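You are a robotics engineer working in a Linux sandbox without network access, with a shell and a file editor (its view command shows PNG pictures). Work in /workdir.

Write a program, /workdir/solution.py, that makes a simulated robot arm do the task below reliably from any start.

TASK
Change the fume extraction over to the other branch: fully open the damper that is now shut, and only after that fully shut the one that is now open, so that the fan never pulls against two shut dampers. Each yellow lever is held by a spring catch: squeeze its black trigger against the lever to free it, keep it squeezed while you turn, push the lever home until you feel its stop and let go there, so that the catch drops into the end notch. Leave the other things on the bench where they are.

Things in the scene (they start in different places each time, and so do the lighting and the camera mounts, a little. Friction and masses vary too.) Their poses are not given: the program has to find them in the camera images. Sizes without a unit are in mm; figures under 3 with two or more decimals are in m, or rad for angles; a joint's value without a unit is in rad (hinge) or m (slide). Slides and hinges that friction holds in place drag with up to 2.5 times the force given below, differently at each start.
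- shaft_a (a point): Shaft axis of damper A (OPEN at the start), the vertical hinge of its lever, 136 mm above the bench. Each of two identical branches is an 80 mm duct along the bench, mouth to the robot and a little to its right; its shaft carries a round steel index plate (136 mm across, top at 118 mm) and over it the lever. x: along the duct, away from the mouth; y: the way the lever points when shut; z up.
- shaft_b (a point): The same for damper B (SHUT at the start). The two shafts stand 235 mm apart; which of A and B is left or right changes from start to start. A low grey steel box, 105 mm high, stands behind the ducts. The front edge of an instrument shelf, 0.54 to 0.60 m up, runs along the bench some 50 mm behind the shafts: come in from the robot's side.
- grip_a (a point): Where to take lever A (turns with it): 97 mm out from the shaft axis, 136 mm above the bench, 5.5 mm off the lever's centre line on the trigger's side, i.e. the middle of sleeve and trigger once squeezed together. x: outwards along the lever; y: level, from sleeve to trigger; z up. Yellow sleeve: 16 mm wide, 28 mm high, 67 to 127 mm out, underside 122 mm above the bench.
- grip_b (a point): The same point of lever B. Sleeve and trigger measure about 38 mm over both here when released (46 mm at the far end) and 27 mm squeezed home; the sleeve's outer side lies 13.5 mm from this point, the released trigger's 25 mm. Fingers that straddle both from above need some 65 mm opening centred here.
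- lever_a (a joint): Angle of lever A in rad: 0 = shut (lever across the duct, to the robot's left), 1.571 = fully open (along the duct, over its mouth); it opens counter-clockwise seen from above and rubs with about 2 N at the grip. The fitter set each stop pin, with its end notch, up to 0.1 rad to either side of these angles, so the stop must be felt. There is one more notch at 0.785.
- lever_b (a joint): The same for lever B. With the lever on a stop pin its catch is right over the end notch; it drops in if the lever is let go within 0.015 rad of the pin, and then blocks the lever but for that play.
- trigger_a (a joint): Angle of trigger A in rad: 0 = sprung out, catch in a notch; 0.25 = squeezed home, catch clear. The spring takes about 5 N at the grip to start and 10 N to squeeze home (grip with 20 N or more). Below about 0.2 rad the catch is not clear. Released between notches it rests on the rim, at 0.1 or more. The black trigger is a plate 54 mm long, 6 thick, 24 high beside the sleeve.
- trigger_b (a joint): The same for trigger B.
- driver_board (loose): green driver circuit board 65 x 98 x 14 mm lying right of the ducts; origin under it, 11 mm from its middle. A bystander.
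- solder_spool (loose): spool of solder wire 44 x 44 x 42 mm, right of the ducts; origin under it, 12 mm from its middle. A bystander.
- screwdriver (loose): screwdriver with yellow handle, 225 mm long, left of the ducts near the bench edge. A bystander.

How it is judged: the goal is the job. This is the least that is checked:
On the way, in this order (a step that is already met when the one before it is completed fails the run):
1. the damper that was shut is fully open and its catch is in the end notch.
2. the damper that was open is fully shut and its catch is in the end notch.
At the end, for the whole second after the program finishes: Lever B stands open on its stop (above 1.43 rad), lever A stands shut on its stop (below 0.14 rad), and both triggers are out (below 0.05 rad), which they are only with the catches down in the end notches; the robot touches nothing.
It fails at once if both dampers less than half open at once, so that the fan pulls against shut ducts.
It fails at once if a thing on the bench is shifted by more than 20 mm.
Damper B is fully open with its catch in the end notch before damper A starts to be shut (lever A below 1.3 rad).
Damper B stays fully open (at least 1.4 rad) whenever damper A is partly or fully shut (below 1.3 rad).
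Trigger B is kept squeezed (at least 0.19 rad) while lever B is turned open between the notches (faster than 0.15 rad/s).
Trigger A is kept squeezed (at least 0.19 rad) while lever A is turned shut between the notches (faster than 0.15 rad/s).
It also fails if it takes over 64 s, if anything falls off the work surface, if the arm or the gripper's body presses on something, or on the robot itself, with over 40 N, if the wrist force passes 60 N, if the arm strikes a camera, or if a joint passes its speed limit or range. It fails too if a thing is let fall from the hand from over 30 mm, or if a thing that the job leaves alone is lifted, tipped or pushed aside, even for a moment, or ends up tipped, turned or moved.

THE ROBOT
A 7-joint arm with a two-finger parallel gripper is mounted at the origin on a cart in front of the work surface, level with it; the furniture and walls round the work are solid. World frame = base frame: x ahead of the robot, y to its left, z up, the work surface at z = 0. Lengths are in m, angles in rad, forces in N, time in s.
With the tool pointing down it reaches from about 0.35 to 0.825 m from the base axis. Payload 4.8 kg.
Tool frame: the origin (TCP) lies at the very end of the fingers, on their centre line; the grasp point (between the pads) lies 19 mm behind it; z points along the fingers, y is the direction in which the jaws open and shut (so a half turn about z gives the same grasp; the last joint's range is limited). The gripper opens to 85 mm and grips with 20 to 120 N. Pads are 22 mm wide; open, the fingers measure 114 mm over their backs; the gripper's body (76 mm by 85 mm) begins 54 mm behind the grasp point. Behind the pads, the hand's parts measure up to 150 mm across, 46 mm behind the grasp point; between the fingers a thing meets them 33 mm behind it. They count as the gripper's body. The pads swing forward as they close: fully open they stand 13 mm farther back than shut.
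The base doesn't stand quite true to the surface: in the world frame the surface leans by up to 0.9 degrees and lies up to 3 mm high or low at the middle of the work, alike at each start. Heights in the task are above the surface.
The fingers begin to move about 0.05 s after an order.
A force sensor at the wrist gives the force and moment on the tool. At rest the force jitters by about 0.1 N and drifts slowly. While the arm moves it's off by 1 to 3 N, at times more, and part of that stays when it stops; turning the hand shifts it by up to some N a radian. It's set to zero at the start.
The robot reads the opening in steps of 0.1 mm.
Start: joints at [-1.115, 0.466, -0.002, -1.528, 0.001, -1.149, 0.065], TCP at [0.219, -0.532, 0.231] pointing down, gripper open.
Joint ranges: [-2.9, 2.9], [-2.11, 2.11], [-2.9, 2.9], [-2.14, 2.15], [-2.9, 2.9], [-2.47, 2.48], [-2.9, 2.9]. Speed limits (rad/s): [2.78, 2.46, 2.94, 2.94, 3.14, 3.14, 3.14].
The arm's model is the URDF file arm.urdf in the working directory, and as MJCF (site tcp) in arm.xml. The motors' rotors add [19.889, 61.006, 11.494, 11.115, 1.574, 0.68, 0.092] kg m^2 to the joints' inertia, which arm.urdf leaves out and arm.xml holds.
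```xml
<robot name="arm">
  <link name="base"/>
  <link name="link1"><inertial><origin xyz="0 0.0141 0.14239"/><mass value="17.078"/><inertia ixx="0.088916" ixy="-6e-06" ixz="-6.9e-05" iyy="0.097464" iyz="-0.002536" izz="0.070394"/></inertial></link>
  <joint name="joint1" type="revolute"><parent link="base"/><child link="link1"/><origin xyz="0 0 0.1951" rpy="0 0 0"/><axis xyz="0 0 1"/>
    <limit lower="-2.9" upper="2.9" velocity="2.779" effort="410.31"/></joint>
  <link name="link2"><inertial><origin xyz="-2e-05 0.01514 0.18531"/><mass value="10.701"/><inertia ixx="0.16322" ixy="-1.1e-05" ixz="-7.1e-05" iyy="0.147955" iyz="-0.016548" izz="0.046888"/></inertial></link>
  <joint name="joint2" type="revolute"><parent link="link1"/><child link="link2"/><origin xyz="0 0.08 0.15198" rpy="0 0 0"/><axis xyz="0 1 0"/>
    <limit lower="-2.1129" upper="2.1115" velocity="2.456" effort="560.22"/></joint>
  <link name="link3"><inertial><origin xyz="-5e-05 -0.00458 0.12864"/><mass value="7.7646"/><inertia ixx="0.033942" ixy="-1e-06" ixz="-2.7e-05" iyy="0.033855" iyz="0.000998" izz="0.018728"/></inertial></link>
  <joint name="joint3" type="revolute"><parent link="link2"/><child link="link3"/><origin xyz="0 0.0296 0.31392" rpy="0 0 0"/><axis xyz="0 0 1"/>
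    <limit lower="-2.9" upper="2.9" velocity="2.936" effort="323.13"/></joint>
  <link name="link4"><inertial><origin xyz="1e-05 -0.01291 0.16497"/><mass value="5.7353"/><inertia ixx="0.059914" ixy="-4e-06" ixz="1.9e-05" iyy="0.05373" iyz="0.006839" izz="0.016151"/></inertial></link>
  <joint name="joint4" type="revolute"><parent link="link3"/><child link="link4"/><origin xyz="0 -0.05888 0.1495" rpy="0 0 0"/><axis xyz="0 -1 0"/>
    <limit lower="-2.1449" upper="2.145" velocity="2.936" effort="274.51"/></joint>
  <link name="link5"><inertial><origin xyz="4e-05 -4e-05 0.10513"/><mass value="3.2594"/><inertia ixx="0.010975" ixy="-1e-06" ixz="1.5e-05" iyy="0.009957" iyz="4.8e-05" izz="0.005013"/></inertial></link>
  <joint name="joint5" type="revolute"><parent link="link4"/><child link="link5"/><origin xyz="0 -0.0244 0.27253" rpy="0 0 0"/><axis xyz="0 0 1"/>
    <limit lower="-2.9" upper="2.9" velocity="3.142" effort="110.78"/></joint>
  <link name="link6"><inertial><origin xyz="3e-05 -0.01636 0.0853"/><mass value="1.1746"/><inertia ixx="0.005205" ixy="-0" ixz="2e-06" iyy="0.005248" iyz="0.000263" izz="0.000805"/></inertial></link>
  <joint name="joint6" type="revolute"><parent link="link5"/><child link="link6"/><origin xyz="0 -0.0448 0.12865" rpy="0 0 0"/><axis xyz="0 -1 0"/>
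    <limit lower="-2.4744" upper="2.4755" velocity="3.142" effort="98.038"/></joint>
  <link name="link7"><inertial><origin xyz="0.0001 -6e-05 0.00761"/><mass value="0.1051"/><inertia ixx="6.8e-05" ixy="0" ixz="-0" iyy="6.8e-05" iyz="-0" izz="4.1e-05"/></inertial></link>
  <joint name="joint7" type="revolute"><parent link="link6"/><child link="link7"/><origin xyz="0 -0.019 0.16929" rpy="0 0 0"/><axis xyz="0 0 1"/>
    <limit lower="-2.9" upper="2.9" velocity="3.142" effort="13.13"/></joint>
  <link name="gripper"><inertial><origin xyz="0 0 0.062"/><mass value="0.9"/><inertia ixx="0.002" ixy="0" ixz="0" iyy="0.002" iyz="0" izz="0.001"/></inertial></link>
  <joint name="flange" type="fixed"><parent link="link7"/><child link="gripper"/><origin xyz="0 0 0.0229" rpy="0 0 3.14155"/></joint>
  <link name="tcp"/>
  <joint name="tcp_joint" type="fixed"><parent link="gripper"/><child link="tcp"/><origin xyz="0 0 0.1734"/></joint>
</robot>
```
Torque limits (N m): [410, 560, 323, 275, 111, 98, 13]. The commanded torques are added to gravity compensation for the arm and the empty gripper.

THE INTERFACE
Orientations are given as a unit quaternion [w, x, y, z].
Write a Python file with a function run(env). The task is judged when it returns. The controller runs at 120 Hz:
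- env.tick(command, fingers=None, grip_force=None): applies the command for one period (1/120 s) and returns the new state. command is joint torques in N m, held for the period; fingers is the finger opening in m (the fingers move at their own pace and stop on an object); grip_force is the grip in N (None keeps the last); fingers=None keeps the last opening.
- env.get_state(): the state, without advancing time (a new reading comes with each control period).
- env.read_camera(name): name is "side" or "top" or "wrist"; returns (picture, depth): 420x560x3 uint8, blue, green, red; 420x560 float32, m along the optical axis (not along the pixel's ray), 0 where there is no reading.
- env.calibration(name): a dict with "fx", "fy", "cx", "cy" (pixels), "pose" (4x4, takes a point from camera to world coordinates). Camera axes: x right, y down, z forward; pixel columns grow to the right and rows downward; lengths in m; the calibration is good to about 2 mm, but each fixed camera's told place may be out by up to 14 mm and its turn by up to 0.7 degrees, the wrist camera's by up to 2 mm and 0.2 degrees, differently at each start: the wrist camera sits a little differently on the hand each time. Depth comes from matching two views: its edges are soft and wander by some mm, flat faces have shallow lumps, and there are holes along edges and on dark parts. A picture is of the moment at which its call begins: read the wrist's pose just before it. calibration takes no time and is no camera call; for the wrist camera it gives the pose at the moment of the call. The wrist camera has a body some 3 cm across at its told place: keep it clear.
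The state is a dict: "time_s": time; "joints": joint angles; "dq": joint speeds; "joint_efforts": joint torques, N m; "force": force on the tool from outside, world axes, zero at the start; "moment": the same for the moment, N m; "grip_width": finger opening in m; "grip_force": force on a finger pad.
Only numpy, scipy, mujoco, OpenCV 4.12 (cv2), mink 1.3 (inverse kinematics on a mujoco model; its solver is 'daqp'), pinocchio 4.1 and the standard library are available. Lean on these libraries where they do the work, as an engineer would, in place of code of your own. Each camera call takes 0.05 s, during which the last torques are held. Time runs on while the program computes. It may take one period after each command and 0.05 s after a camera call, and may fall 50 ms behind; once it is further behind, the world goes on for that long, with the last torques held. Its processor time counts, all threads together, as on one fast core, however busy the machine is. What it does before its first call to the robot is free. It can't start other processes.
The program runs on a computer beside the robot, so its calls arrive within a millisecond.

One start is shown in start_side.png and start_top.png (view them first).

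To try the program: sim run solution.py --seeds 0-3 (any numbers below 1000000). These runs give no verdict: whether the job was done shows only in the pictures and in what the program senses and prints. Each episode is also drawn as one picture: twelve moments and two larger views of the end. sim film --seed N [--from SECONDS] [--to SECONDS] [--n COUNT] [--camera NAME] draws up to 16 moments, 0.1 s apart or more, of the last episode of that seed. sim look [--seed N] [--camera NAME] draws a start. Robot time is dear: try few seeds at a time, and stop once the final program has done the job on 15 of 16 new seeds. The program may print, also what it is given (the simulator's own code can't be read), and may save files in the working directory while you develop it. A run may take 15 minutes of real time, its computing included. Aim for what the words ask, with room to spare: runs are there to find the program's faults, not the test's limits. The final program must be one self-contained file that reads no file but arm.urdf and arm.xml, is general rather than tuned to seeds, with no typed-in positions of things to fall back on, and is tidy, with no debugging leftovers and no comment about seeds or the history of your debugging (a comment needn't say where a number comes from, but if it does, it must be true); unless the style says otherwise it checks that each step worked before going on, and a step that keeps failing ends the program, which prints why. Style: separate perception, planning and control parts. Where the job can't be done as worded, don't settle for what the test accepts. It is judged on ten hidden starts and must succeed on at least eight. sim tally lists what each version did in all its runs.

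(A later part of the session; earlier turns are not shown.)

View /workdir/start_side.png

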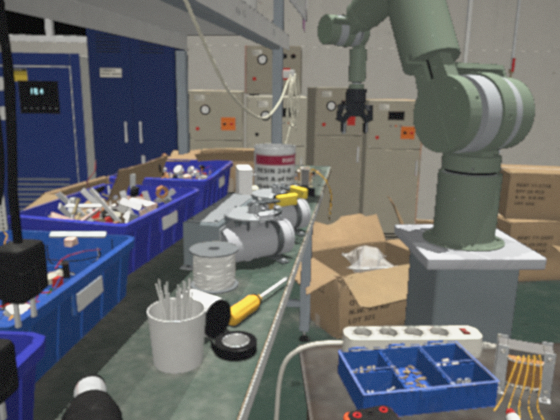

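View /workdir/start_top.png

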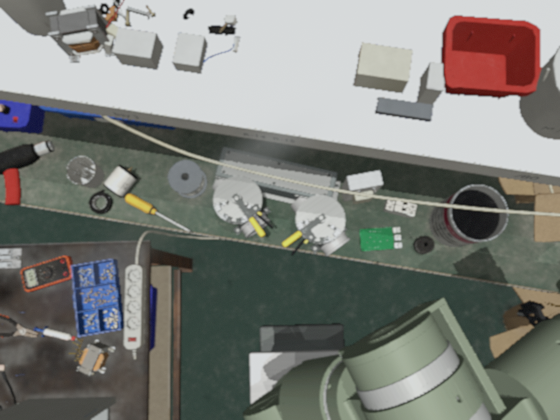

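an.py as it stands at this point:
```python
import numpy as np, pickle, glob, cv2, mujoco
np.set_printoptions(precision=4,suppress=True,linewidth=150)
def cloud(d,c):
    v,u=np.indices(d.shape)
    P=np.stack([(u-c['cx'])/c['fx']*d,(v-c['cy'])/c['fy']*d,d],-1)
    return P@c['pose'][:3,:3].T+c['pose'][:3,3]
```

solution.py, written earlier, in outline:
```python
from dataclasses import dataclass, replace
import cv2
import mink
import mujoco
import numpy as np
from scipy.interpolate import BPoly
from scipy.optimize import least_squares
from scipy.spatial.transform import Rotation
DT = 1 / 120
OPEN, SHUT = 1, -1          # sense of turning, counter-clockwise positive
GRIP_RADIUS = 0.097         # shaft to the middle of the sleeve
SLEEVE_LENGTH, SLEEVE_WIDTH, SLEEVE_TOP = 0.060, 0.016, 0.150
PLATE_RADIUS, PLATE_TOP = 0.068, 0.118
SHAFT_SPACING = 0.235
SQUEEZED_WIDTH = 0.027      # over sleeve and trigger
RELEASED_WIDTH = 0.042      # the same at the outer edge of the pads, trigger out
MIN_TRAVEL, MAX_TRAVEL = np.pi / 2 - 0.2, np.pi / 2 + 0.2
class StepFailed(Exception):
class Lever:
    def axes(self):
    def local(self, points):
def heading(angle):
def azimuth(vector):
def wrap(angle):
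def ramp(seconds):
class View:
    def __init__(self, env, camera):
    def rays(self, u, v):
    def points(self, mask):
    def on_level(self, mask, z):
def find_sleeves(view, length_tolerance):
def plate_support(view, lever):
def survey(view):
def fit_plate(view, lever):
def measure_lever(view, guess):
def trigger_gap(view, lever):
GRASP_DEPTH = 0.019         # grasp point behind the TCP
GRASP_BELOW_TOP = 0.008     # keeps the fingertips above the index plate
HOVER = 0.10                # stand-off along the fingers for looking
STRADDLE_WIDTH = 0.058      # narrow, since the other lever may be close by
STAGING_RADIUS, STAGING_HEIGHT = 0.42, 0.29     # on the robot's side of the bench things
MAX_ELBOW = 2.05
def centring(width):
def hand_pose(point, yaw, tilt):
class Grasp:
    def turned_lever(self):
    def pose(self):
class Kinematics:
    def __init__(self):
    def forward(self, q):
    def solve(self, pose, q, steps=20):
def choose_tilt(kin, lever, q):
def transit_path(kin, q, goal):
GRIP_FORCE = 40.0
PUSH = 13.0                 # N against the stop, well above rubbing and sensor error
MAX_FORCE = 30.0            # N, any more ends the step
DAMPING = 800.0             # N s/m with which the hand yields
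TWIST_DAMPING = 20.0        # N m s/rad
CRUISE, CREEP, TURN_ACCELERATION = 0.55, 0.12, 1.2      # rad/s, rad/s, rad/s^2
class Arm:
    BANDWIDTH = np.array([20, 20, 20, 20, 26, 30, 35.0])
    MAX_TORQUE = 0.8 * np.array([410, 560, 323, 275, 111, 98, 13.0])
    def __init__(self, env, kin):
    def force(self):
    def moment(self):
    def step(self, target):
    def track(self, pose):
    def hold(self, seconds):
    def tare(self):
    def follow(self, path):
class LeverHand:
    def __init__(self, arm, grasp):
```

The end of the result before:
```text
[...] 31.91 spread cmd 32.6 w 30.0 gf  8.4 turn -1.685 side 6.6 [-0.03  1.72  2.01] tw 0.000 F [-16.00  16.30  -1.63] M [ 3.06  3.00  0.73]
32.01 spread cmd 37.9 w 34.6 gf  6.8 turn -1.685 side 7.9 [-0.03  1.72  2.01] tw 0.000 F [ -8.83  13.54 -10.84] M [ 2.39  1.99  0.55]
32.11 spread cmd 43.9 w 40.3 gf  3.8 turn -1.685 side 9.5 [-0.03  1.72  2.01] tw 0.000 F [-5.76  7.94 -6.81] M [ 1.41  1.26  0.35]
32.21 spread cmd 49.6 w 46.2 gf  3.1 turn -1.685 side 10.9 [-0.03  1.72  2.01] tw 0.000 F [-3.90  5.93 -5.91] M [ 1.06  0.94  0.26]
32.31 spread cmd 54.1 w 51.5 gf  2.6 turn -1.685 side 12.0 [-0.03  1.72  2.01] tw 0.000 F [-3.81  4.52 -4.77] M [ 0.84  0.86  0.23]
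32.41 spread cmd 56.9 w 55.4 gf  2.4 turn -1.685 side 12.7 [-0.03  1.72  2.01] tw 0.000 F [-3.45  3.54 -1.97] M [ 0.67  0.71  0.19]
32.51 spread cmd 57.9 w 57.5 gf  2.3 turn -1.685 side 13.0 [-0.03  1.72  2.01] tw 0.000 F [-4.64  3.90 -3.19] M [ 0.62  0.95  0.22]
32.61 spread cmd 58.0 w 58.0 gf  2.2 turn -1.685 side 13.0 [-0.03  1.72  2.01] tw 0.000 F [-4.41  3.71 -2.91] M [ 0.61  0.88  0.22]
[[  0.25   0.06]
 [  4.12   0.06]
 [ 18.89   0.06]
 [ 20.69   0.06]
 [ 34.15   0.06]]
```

```bash
cd /workdir; cat > a7.py <<'E'
from an import *
from solution import *
import sys
f=sorted(glob.glob('data/p2*'))[int(sys.argv[1])]
log,shots,T=pickle.load(open(f,'rb'));kin=Kinematics()
np.set_printoptions(precision=2,floatmode='fixed',sign=' ')
for i in range(1,len(T),30):
    n,t,g=T[i];s=log[i][0]
    if n in('squeeze','turn_home','let_go','spread'):
        A=kin.forward(s['joints']);B=kin.forward(t);ax=Lever(g[6],g[7]+g[0]).axes()
        print('%.2f %s turn %.3f'%(s['time_s'],n[:6],g[0]),'err',ax@(A-B)[:3,3]*1e3,'yaw %.3f'%wrap(azimuth(A[:3,0])-azimuth(B[:3,0])),'F',g[4],(s['joints']-t)*1e3)
q=np.array([l[0]['joints'] for l in log]);dq=np.array([l[0]['dq'] for l in log]);tau=np.array([l[1] for l in log]);tt=np.array([l[0]['time_s'] for l in log])
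from scipy.signal import savgol_filter as sg
qdd=sg(dq,15,2,deriv=1,delta=DT,axis=0);tau=sg(tau,15,2,axis=0)
m=kin.model;m.opt.gravity[:]=0;d=mujoco.MjData(m);R=[]
for i in range(len(q)):
    d.qpos[:]=q[i];d.qvel[:]=dq[i];d.qacc[:]=qdd[i];mujoco.mj_inverse(m,d);R.append(tau[i]-d.qfrc_inverse)
R=np.array(R);free=np.array([t[0] in(None,'glide') for t in T])
for j in range(7):
    k=free&(abs(dq[:,j])>0.02)
    if k.sum()>20:
        X=np.c_[np.sign(dq[k,j]),dq[k,j],np.ones(k.sum()),qdd[k,j]];c=np.linalg.lstsq(X,R[k,j],rcond=None)[0];print(j,c,np.std(R[k,j]-X@c))
E
python3 a7.py -1
```

View /workdir/pics/film_6_2.png

```text
6.62 squeez turn 0.000 err [-0.04  0.13 -0.18] yaw -0.000 F [ 0.02  0.09  0.05] [-0.06  0.17 -0.05 -0.23  0.13  0.19 -0.07]
6.87 squeez turn 0.000 err [-0.06  0.13 -0.18] yaw 0.000 F [ 0.02  0.01  0.14] [-0.05  0.18 -0.06 -0.25  0.03  0.20 -0.06]
7.12 squeez turn 0.000 err [-0.06  0.12 -0.18] yaw 0.000 F [ 0.04  0.00  0.02] [-0.06  0.18 -0.05 -0.24  0.02  0.19 -0.06]
7.37 squeez turn 0.000 err [ 0.07  1.05 -1.37] yaw -0.000 F [ 1.44 -0.91  9.72] [ 0.37 -1.06 -0.07 -6.34 -1.24  6.62  2.57]
7.62 squeez turn 0.000 err [-0.45 -0.26 -1.27] yaw -0.003 F [ 6.18  1.82 -2.74] [-0.21  0.45  0.12 -3.70 -2.86  6.25  5.22]
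7.87 squeez turn 0.000 err [-0.90 -0.05 -0.33] yaw -0.000 F [ 4.89 -1.34 -2.39] [-0.94 -0.14  0.38 -1.88 -2.59  2.31  1.61]
8.12 squeez turn 0.000 err [-2.03 -0.05  0.10] yaw -0.000 F [ 0.52 -0.61 -2.51] [-2.72 -0.11  0.48 -0.59 -2.66  0.27 -0.52]
8.37 squeez turn 0.000 err [-1.32 -0.07  0.10] yaw 0.000 F [-4.78  0.91 -1.49] [-1.46  0.05  0.42 -0.32 -2.61 -0.12  0.46]
8.62 turn_h turn 0.002 err [-0.26 -0.29  0.11] yaw -0.000 F [-5.08  0.96 -1.49] [ 0.24  0.87  0.40  1.30 -2.17 -1.68  1.74]
8.87 turn_h turn 0.059 err [ 2.04 -0.37  1.19] yaw -0.003 F [-21.16  -2.48   1.60] [  2.11   2.22   0.26   8.97   4.87 -11.67   0.55]
9.12 turn_h turn 0.183 err [ 3.12 -0.76  0.16] yaw -0.004 F [ 4.08  1.62  1.59] [ 2.22  0.22  0.49  3.28  7.08 -2.96  1.04]
9.37 turn_h turn 0.321 err [ 1.48 -0.13 -0.09] yaw -0.000 F [ 5.81 -0.09  1.13] [ 1.27 -0.09  0.50  0.49  2.42 -1.36  0.26]
9.62 turn_h turn 0.458 err [ 0.57  0.10 -0.06] yaw 0.000 F [ 3.20  0.28 -1.46] [ 0.42 -0.06  0.47 -0.02  0.35 -1.10  0.47]
9.87 turn_h turn 0.596 err [-0.03  0.36  0.06] yaw 0.001 F [ 5.08 -0.22 -1.99] [ 0.14 -0.04  0.48 -0.27 -2.21 -1.26  0.85]
10.12 turn_h turn 0.733 err [-1.23  0.76  0.55] yaw 0.006 F [ 1.30  0.61  0.29] [ 0.30 -0.17  0.44 -0.72 -9.23 -1.00  2.20]
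10.37 turn_h turn 0.871 err [-0.67  0.25  0.31] yaw -0.000 F [-3.56  1.91  2.21] [-0.25 -0.11  0.39 -0.02 -3.89 -0.17  3.63]
10.62 turn_h turn 1.008 err [-0.02  0.04  0.03] yaw -0.003 F [-2.55  2.25  2.46] [-0.12 -0.11  0.39 -0.20 -1.09 -0.12  4.45]
10.87 turn_h turn 1.141 err [ 0.24  0.09 -0.13] yaw -0.004 F [-1.04  2.90  1.19] [-0.38 -0.10  0.38 -0.44 -0.01 -0.09  3.92]
11.12 turn_h turn 1.239 err [ 0.34  0.05 -0.29] yaw -0.004 F [-1.39  2.97  3.19] [-0.42  0.04  0.38 -0.74  0.17  0.33  3.87]
11.37 turn_h turn 1.300 err [ 1.55  0.08 -1.67] yaw -0.004 F [-1.70  3.97  0.35] [-0.42  0.03  0.37 -6.07  0.23  6.67  3.44]
11.62 turn_h turn 1.332 err [ 1.04 -0.20 -1.19] yaw -0.005 F [ 3.48  4.52 -5.78] [ 0.13 -0.09  0.17 -4.67  0.40  5.59  4.77]
11.87 turn_h turn 1.362 err [ 0.55 -0.01  0.21] yaw -0.004 F [ 3.73  4.08 -4.50] [ 0.13 -1.49 -0.09 -1.83  0.14  0.94  3.99]
12.12 turn_h turn 1.392 err [-0.13  0.06  0.35] yaw -0.004 F [ 3.58  3.66 -0.32] [ 0.02 -0.82 -0.11 -0.38 -0.05  0.57  3.98]
12.37 turn_h turn 1.422 err [-0.43  0.08  0.29] yaw -0.004 F [ 2.03  3.53  1.35] [-0.01 -0.34 -0.11  0.15 -0.09  0.75  4.03]
12.62 turn_h turn 1.452 err [-0.43  0.09  0.21] yaw -0.004 F [ 1.00  4.07  1.47] [ 0.02 -0.11 -0.10  0.27 -0.08  0.67  4.18]
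12.87 turn_h turn 1.482 err [-0.37  0.10  0.16] yaw -0.004 F [-0.60  3.28  1.01] [ 0.01 -0.04 -0.10  0.23 -0.02  0.65  4.25]
13.12 turn_h turn 1.512 err [-0.34  0.11  0.12] yaw -0.004 F [-1.28  3.76  0.64] [ 0.01 -0.00 -0.09  0.18 -0.02  0.70  4.26]
13.37 turn_h turn 1.542 err [-0.30  0.11  0.09] yaw -0.004 F [-1.11  3.74  0.64] [ 0.02 -0.01 -0.10  0.06  0.01  0.82  4.31]
13.62 turn_h turn 1.572 err [-0.27  0.12  0.07] yaw -0.005 F [-0.76  3.94  0.21] [ 0.02  0.00 -0.11  0.01  0.04  0.85  4.37]
13.87 turn_h turn 1.602 err [-0.19 -0.12  0.02] yaw -0.006 F [-1.45 -0.81  0.49] [ 0.19 -0.01 -0.06 -0.04  0.56  0.56  5.08]
14.12 turn_h turn 1.631 err [-0.02 -0.31 -0.06] yaw -0.006 F [-2.24 -6.87  1.78] [ 0.18  0.04 -0.01 -0.01  1.03 -0.07  5.51]
14.37 turn_h turn 1.646 err [ 0.18 -0.39 -0.12] yaw -0.006 F [ -2.00 -10.46   0.86] [ 0.21  0.06  0.02 -0.07  0.84 -0.60  5.78]
14.62 turn_h turn 1.652 err [ 0.21 -0.33 -0.12] yaw -0.006 F [ -1.44 -12.61   1.55] [ 0.20  0.04  0.03 -0.11  0.51 -0.61  5.52]
14.87 let_go turn 1.652 err [ 0.22 -0.34 -0.11] yaw -0.006 F [ -1.74 -12.78   0.46] [ 0.27 -0.04  0.05 -0.25  0.31 -0.45  5.56]
15.12 let_go turn 1.652 err [ 0.23 -0.37 -0.10] yaw -0.006 F [ -1.82 -13.13   0.44] [ 0.34 -0.10  0.05 -0.32  0.29 -0.42  5.70]
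15.37 let_go turn 1.652 err [ 0.01 -0.08 -0.13] yaw 0.002 F [ -4.14 -15.00 -11.53] [ 0.33  0.09  0.08 -0.38 -0.61  0.55 -0.77]
15.62 let_go turn 1.652 err [ 0.04 -0.01 -0.13] yaw 0.001 F [ -4.21 -14.32 -11.69] [-0.03  0.18  0.10 -0.14 -0.16  0.19 -1.00]
15.87 let_go turn 1.652 err [ 0.16  0.01 -0.08] yaw 0.000 F [ -3.11 -14.12 -12.14] [-0.17  0.08  0.07 -0.03 -0.11 -0.32 -0.26]
16.12 let_go turn 1.652 err [ 0.14  0.04 -0.05] yaw 0.000 F [ -2.14 -13.61 -11.71] [-0.20  0.04  0.07 -0.01 -0.13 -0.32 -0.08]
16.37 spread turn 1.652 err [ 0.15  0.15 -0.06] yaw -0.000 F [ -2.50 -13.60 -11.23] [-0.44  0.12  0.07  0.11 -0.06 -0.39 -0.32]
16.62 spread turn 1.652 err [ 0.13  0.32 -0.04] yaw -0.000 F [ -3.00 -12.31 -10.19] [-0.73  0.22  0.04  0.30  0.01 -0.46 -0.68]
16.87 spread turn 1.652 err [ 0.09  0.79  0.01] yaw -0.000 F [-2.88 -7.69 -5.72] [-1.59  0.44  0.01  0.83  0.19 -0.68 -1.67]
17.12 spread turn 1.652 err [ 0.08  1.15  0.02] yaw -0.000 F [-1.57 -4.62 -2.89] [-2.27  0.64 -0.02  1.24  0.34 -0.89 -2.48]
17.37 spread turn 1.652 err [-0.10  0.73  0.03] yaw 0.001 F [ 0.28 -1.77 -0.09] [-1.40  0.67 -0.05  1.31  0.35 -0.93 -2.63]
23.22 squeez turn 0.000 err [ 0.15 -0.14 -0.18] yaw 0.000 F [-0.16 -0.03 -0.01] [ 0.15  0.22 -0.05 -0.33 -0.05  0.15 -0.01]
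23.47 squeez turn 0.000 err [ 0.18 -0.12 -0.18] yaw 0.000 F [-0.00  0.02 -0.07] [ 0.09  0.22 -0.06 -0.35 -0.06  0.15  0.00]
23.72 squeez turn 0.000 err [ 0.18 -0.12 -0.18] yaw 0.000 F [ 0.07  0.01 -0.02] [ 0.08  0.21 -0.05 -0.35 -0.06  0.15  0.00]
23.97 squeez turn 0.000 err [ 0.62  1.93 -0.15] yaw -0.002 F [-2.30 -5.18  2.50] [-3.92  1.35 -0.01  1.53 -0.93  0.13 -1.61]
24.22 squeez turn 0.000 err [ 0.71  0.94  0.08] yaw -0.003 F [ 0.26  4.29  1.70] [-1.43 -0.03 -0.08 -0.21 -1.94  0.09  2.63]
24.47 squeez turn 0.000 err [ 0.70  0.06  0.04] yaw -0.003 F [ 0.53  4.40  1.65] [ 0.18 -0.87 -0.08 -1.68 -1.79  0.66  4.17]
24.72 squeez turn 0.000 err [ 0.72 -0.84 -0.47] yaw -0.003 F [ 0.07  4.32  6.27] [ 1.81 -0.87 -0.09 -3.49 -1.72  2.23  5.77]
24.97 squeez turn 0.000 err [ 0.67 -0.81 -1.36] yaw 0.002 F [ 2.07  1.03 -2.10] [ 1.70  0.39 -0.08 -4.51 -1.75  4.97  0.89]
25.22 turn_h turn -0.005 err [ 0.40  0.20 -0.48] yaw 0.009 F [ 4.38 -2.63 -2.68] [ 0.49  0.01 -0.06 -2.09 -2.26  2.67 -6.75]
25.47 turn_h turn -0.072 err [-1.35  2.82  0.70] yaw 0.012 F [  6.82 -13.51   0.35] [ -3.31   1.81  -0.00   5.43  -1.38  -1.27 -14.51]
25.72 turn_h turn -0.202 err [-2.32  1.60  0.64] yaw 0.008 F [  0.65 -10.23   1.41] [-1.58  0.34  0.02  3.42 -0.15  1.81 -9.93]
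25.97 turn_h turn -0.339 err [-2.01  0.69  0.37] yaw 0.006 F [-4.02 -6.87  4.17] [-0.45 -0.02  0.01  1.82 -0.33  2.54 -6.24]
26.22 turn_h turn -0.477 err [-1.09  0.23  0.19] yaw 0.005 F [-4.66 -6.24  3.20] [-0.18 -0.06  0.01  0.84 -0.36  1.45 -4.84]
26.47 turn_h turn -0.614 err [ 0.95  0.29 -1.22] yaw 0.006 F [-13.61  -7.42  11.24] [ 0.02 -0.18  0.02 -4.63 -0.65  5.43 -5.26]
26.72 turn_h turn -0.752 err [ 2.43  0.52 -0.62] yaw 0.007 F [-0.28 -9.17 -5.78] [-0.03 -1.66  0.03 -5.09  0.47  1.35 -7.27]
26.97 turn_h turn -0.889 err [ 1.97  0.64 -0.20] yaw 0.008 F [ 4.17 -9.46 -1.69] [ 0.08 -0.78  0.04 -2.35  0.46 -1.91 -8.44]
27.22 turn_h turn -1.027 err [ 1.65  0.88  0.24] yaw 0.010 F [  0.24 -11.66  -4.17] [ 0.14 -0.39  0.05 -0.33 -0.04 -4.79 -9.31]
27.47 turn_h turn -1.156 err [ 1.46  0.92  0.31] yaw 0.010 F [  4.36 -11.58   2.71] [ 0.14  0.05  0.06  0.64  0.19 -5.83 -9.99]
27.72 turn_h turn -1.250 err [ 0.41  0.27  0.11] yaw 0.008 F [  4.81 -10.49   1.88] [ 0.11 -0.03  0.05  0.19  0.02 -1.67 -7.71]
27.97 turn_h turn -1.305 err [-0.22 -0.07  0.05] yaw 0.006 F [ 2.60 -9.61  1.28] [-0.04  0.03  0.02  0.22 -0.40  0.12 -6.10]
28.22 turn_h turn -1.336 err [-0.28 -0.09  0.05] yaw 0.006 F [ 1.04 -9.41  0.92] [-0.15 -0.06  0.01  0.10 -0.36  0.43 -6.28]
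28.47 turn_h turn -1.366 err [-0.25 -0.12  0.03] yaw 0.006 F [-0.06 -9.77  0.76] [-0.11 -0.01  0.02  0.12 -0.31  0.41 -6.23]
28.72 turn_h turn -1.396 err [-0.21 -0.12  0.03] yaw 0.006 F [ -1.48 -10.06   0.98] [-0.09  0.01  0.01  0.12 -0.23  0.38 -6.27]
28.97 turn_h turn -1.426 err [-0.17 -0.12  0.02] yaw 0.006 F [-1.54 -9.89  0.81] [-0.02  0.01  0.01  0.09 -0.21  0.36 -6.30]
29.22 turn_h turn -1.456 err [-0.07 -0.07  0.01] yaw 0.007 F [-1.86 -9.84  1.00] [-0.01  0.02  0.01  0.08 -0.08  0.12 -6.58]
29.47 turn_h turn -1.486 err [-0.03 -0.04  0.01] yaw 0.007 F [ -1.41 -10.41   0.59] [-0.02 -0.01  0.01  0.02 -0.01  0.08 -6.76]
29.72 turn_h turn -1.516 err [-0.01 -0.02 -0.01] yaw 0.007 F [ -0.52 -10.39   0.21] [-0.00  0.02  0.01  0.01 -0.02  0.04 -6.88]
29.97 turn_h turn -1.546 err [ 0.01 -0.01  0.00] yaw 0.007 F [-0.69 -9.94 -0.58] [-0.00 -0.03  0.01 -0.03  0.03  0.04 -7.03]
30.22 turn_h turn -1.576 err [ 0.06  0.12 -0.02] yaw 0.007 F [-0.23 -9.38 -1.19] [ 0.03 -0.00  0.03 -0.08 -0.09 -0.23 -7.32]
30.47 turn_h turn -1.606 err [ 0.09  0.68 -0.06] yaw 0.009 F [-1.82 -5.20 -0.11] [-0.08  0.02 -0.02 -0.29 -0.55 -1.32 -8.98]
30.72 turn_h turn -1.636 err [ 0.21  1.18 -0.08] yaw 0.011 F [-1.91 -0.20  0.55] [ -0.12   0.01  -0.04  -0.48  -0.65  -2.41 -10.45]
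30.97 turn_h turn -1.665 err [ 0.21  1.42 -0.18] yaw 0.010 F [-1.04  7.01  1.85] [-0.07  0.06 -0.06 -0.78 -0.85 -2.53 -9.88]
31.22 turn_h turn -1.680 err [ 0.21  1.62 -0.17] yaw 0.010 F [-1.16 10.57  0.21] [-0.08  0.07 -0.08 -0.75 -1.01 -3.09 -9.82]
31.47 turn_h turn -1.685 err [ 0.18  1.63 -0.14] yaw 0.010 F [-0.34 12.46 -1.20] [-0.02  0.08 -0.09 -0.64 -1.16 -3.30 -9.20]
31.72 spread turn -1.685 err [ 0.17  1.41 -0.05] yaw 0.010 F [ 0.35 12.93 -2.13] [ 0.09  0.26 -0.08 -0.04 -1.21 -3.66 -8.94]
31.97 spread turn -1.685 err [-0.05 -1.20  0.75] yaw 0.001 F [-11.90  15.05  -8.78] [ 1.35  2.04 -0.17  5.70 -1.52 -5.68  1.24]
32.22 spread turn -1.685 err [ 0.23 -2.49  1.12] yaw 0.000 F [-3.85  5.82 -5.78] [ 2.99  0.75 -0.10  5.04 -1.70 -2.15  4.04]
32.47 spread turn -1.685 err [ 0.16 -1.07  0.53] yaw -0.004 F [-4.69  3.82 -3.05] [ 1.26  0.07 -0.10  1.96 -0.34 -0.74  5.47]
0 [21.28 20.48 -0.13  0.02] 0.5075843877895616
1 [ 31.98  35.15   0.12   0.97] 1.0393329532837594
3 [ 22.64  26.91   0.05   0.52] 0.4234565997358972
4 [ 7.66  4.19  0.03  0.11] 0.08410353506738229
5 [ 5.72  2.70  0.02 -0.03] 0.1405622170764548
6 [ 0.72  0.28 -0.00  0.00] 0.011819541649107866
```

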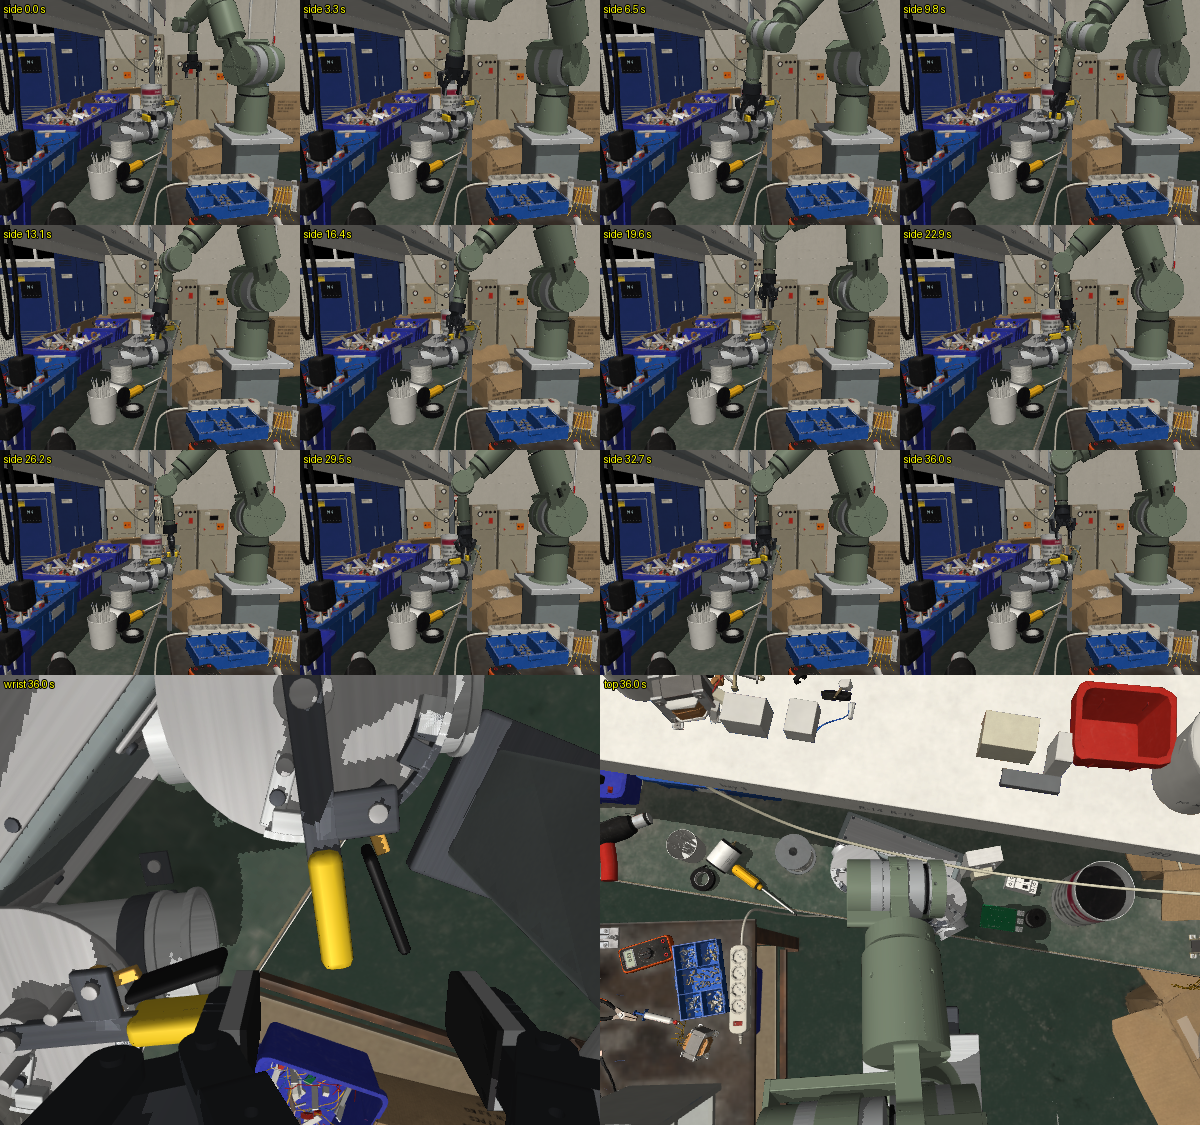

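```bash
cd /workdir; sim film --seed 2 --from 29.8 --to 32.8 --n 6 --camera wrist
```

```text
picture: /workdir/pics/part_0_2.png
```

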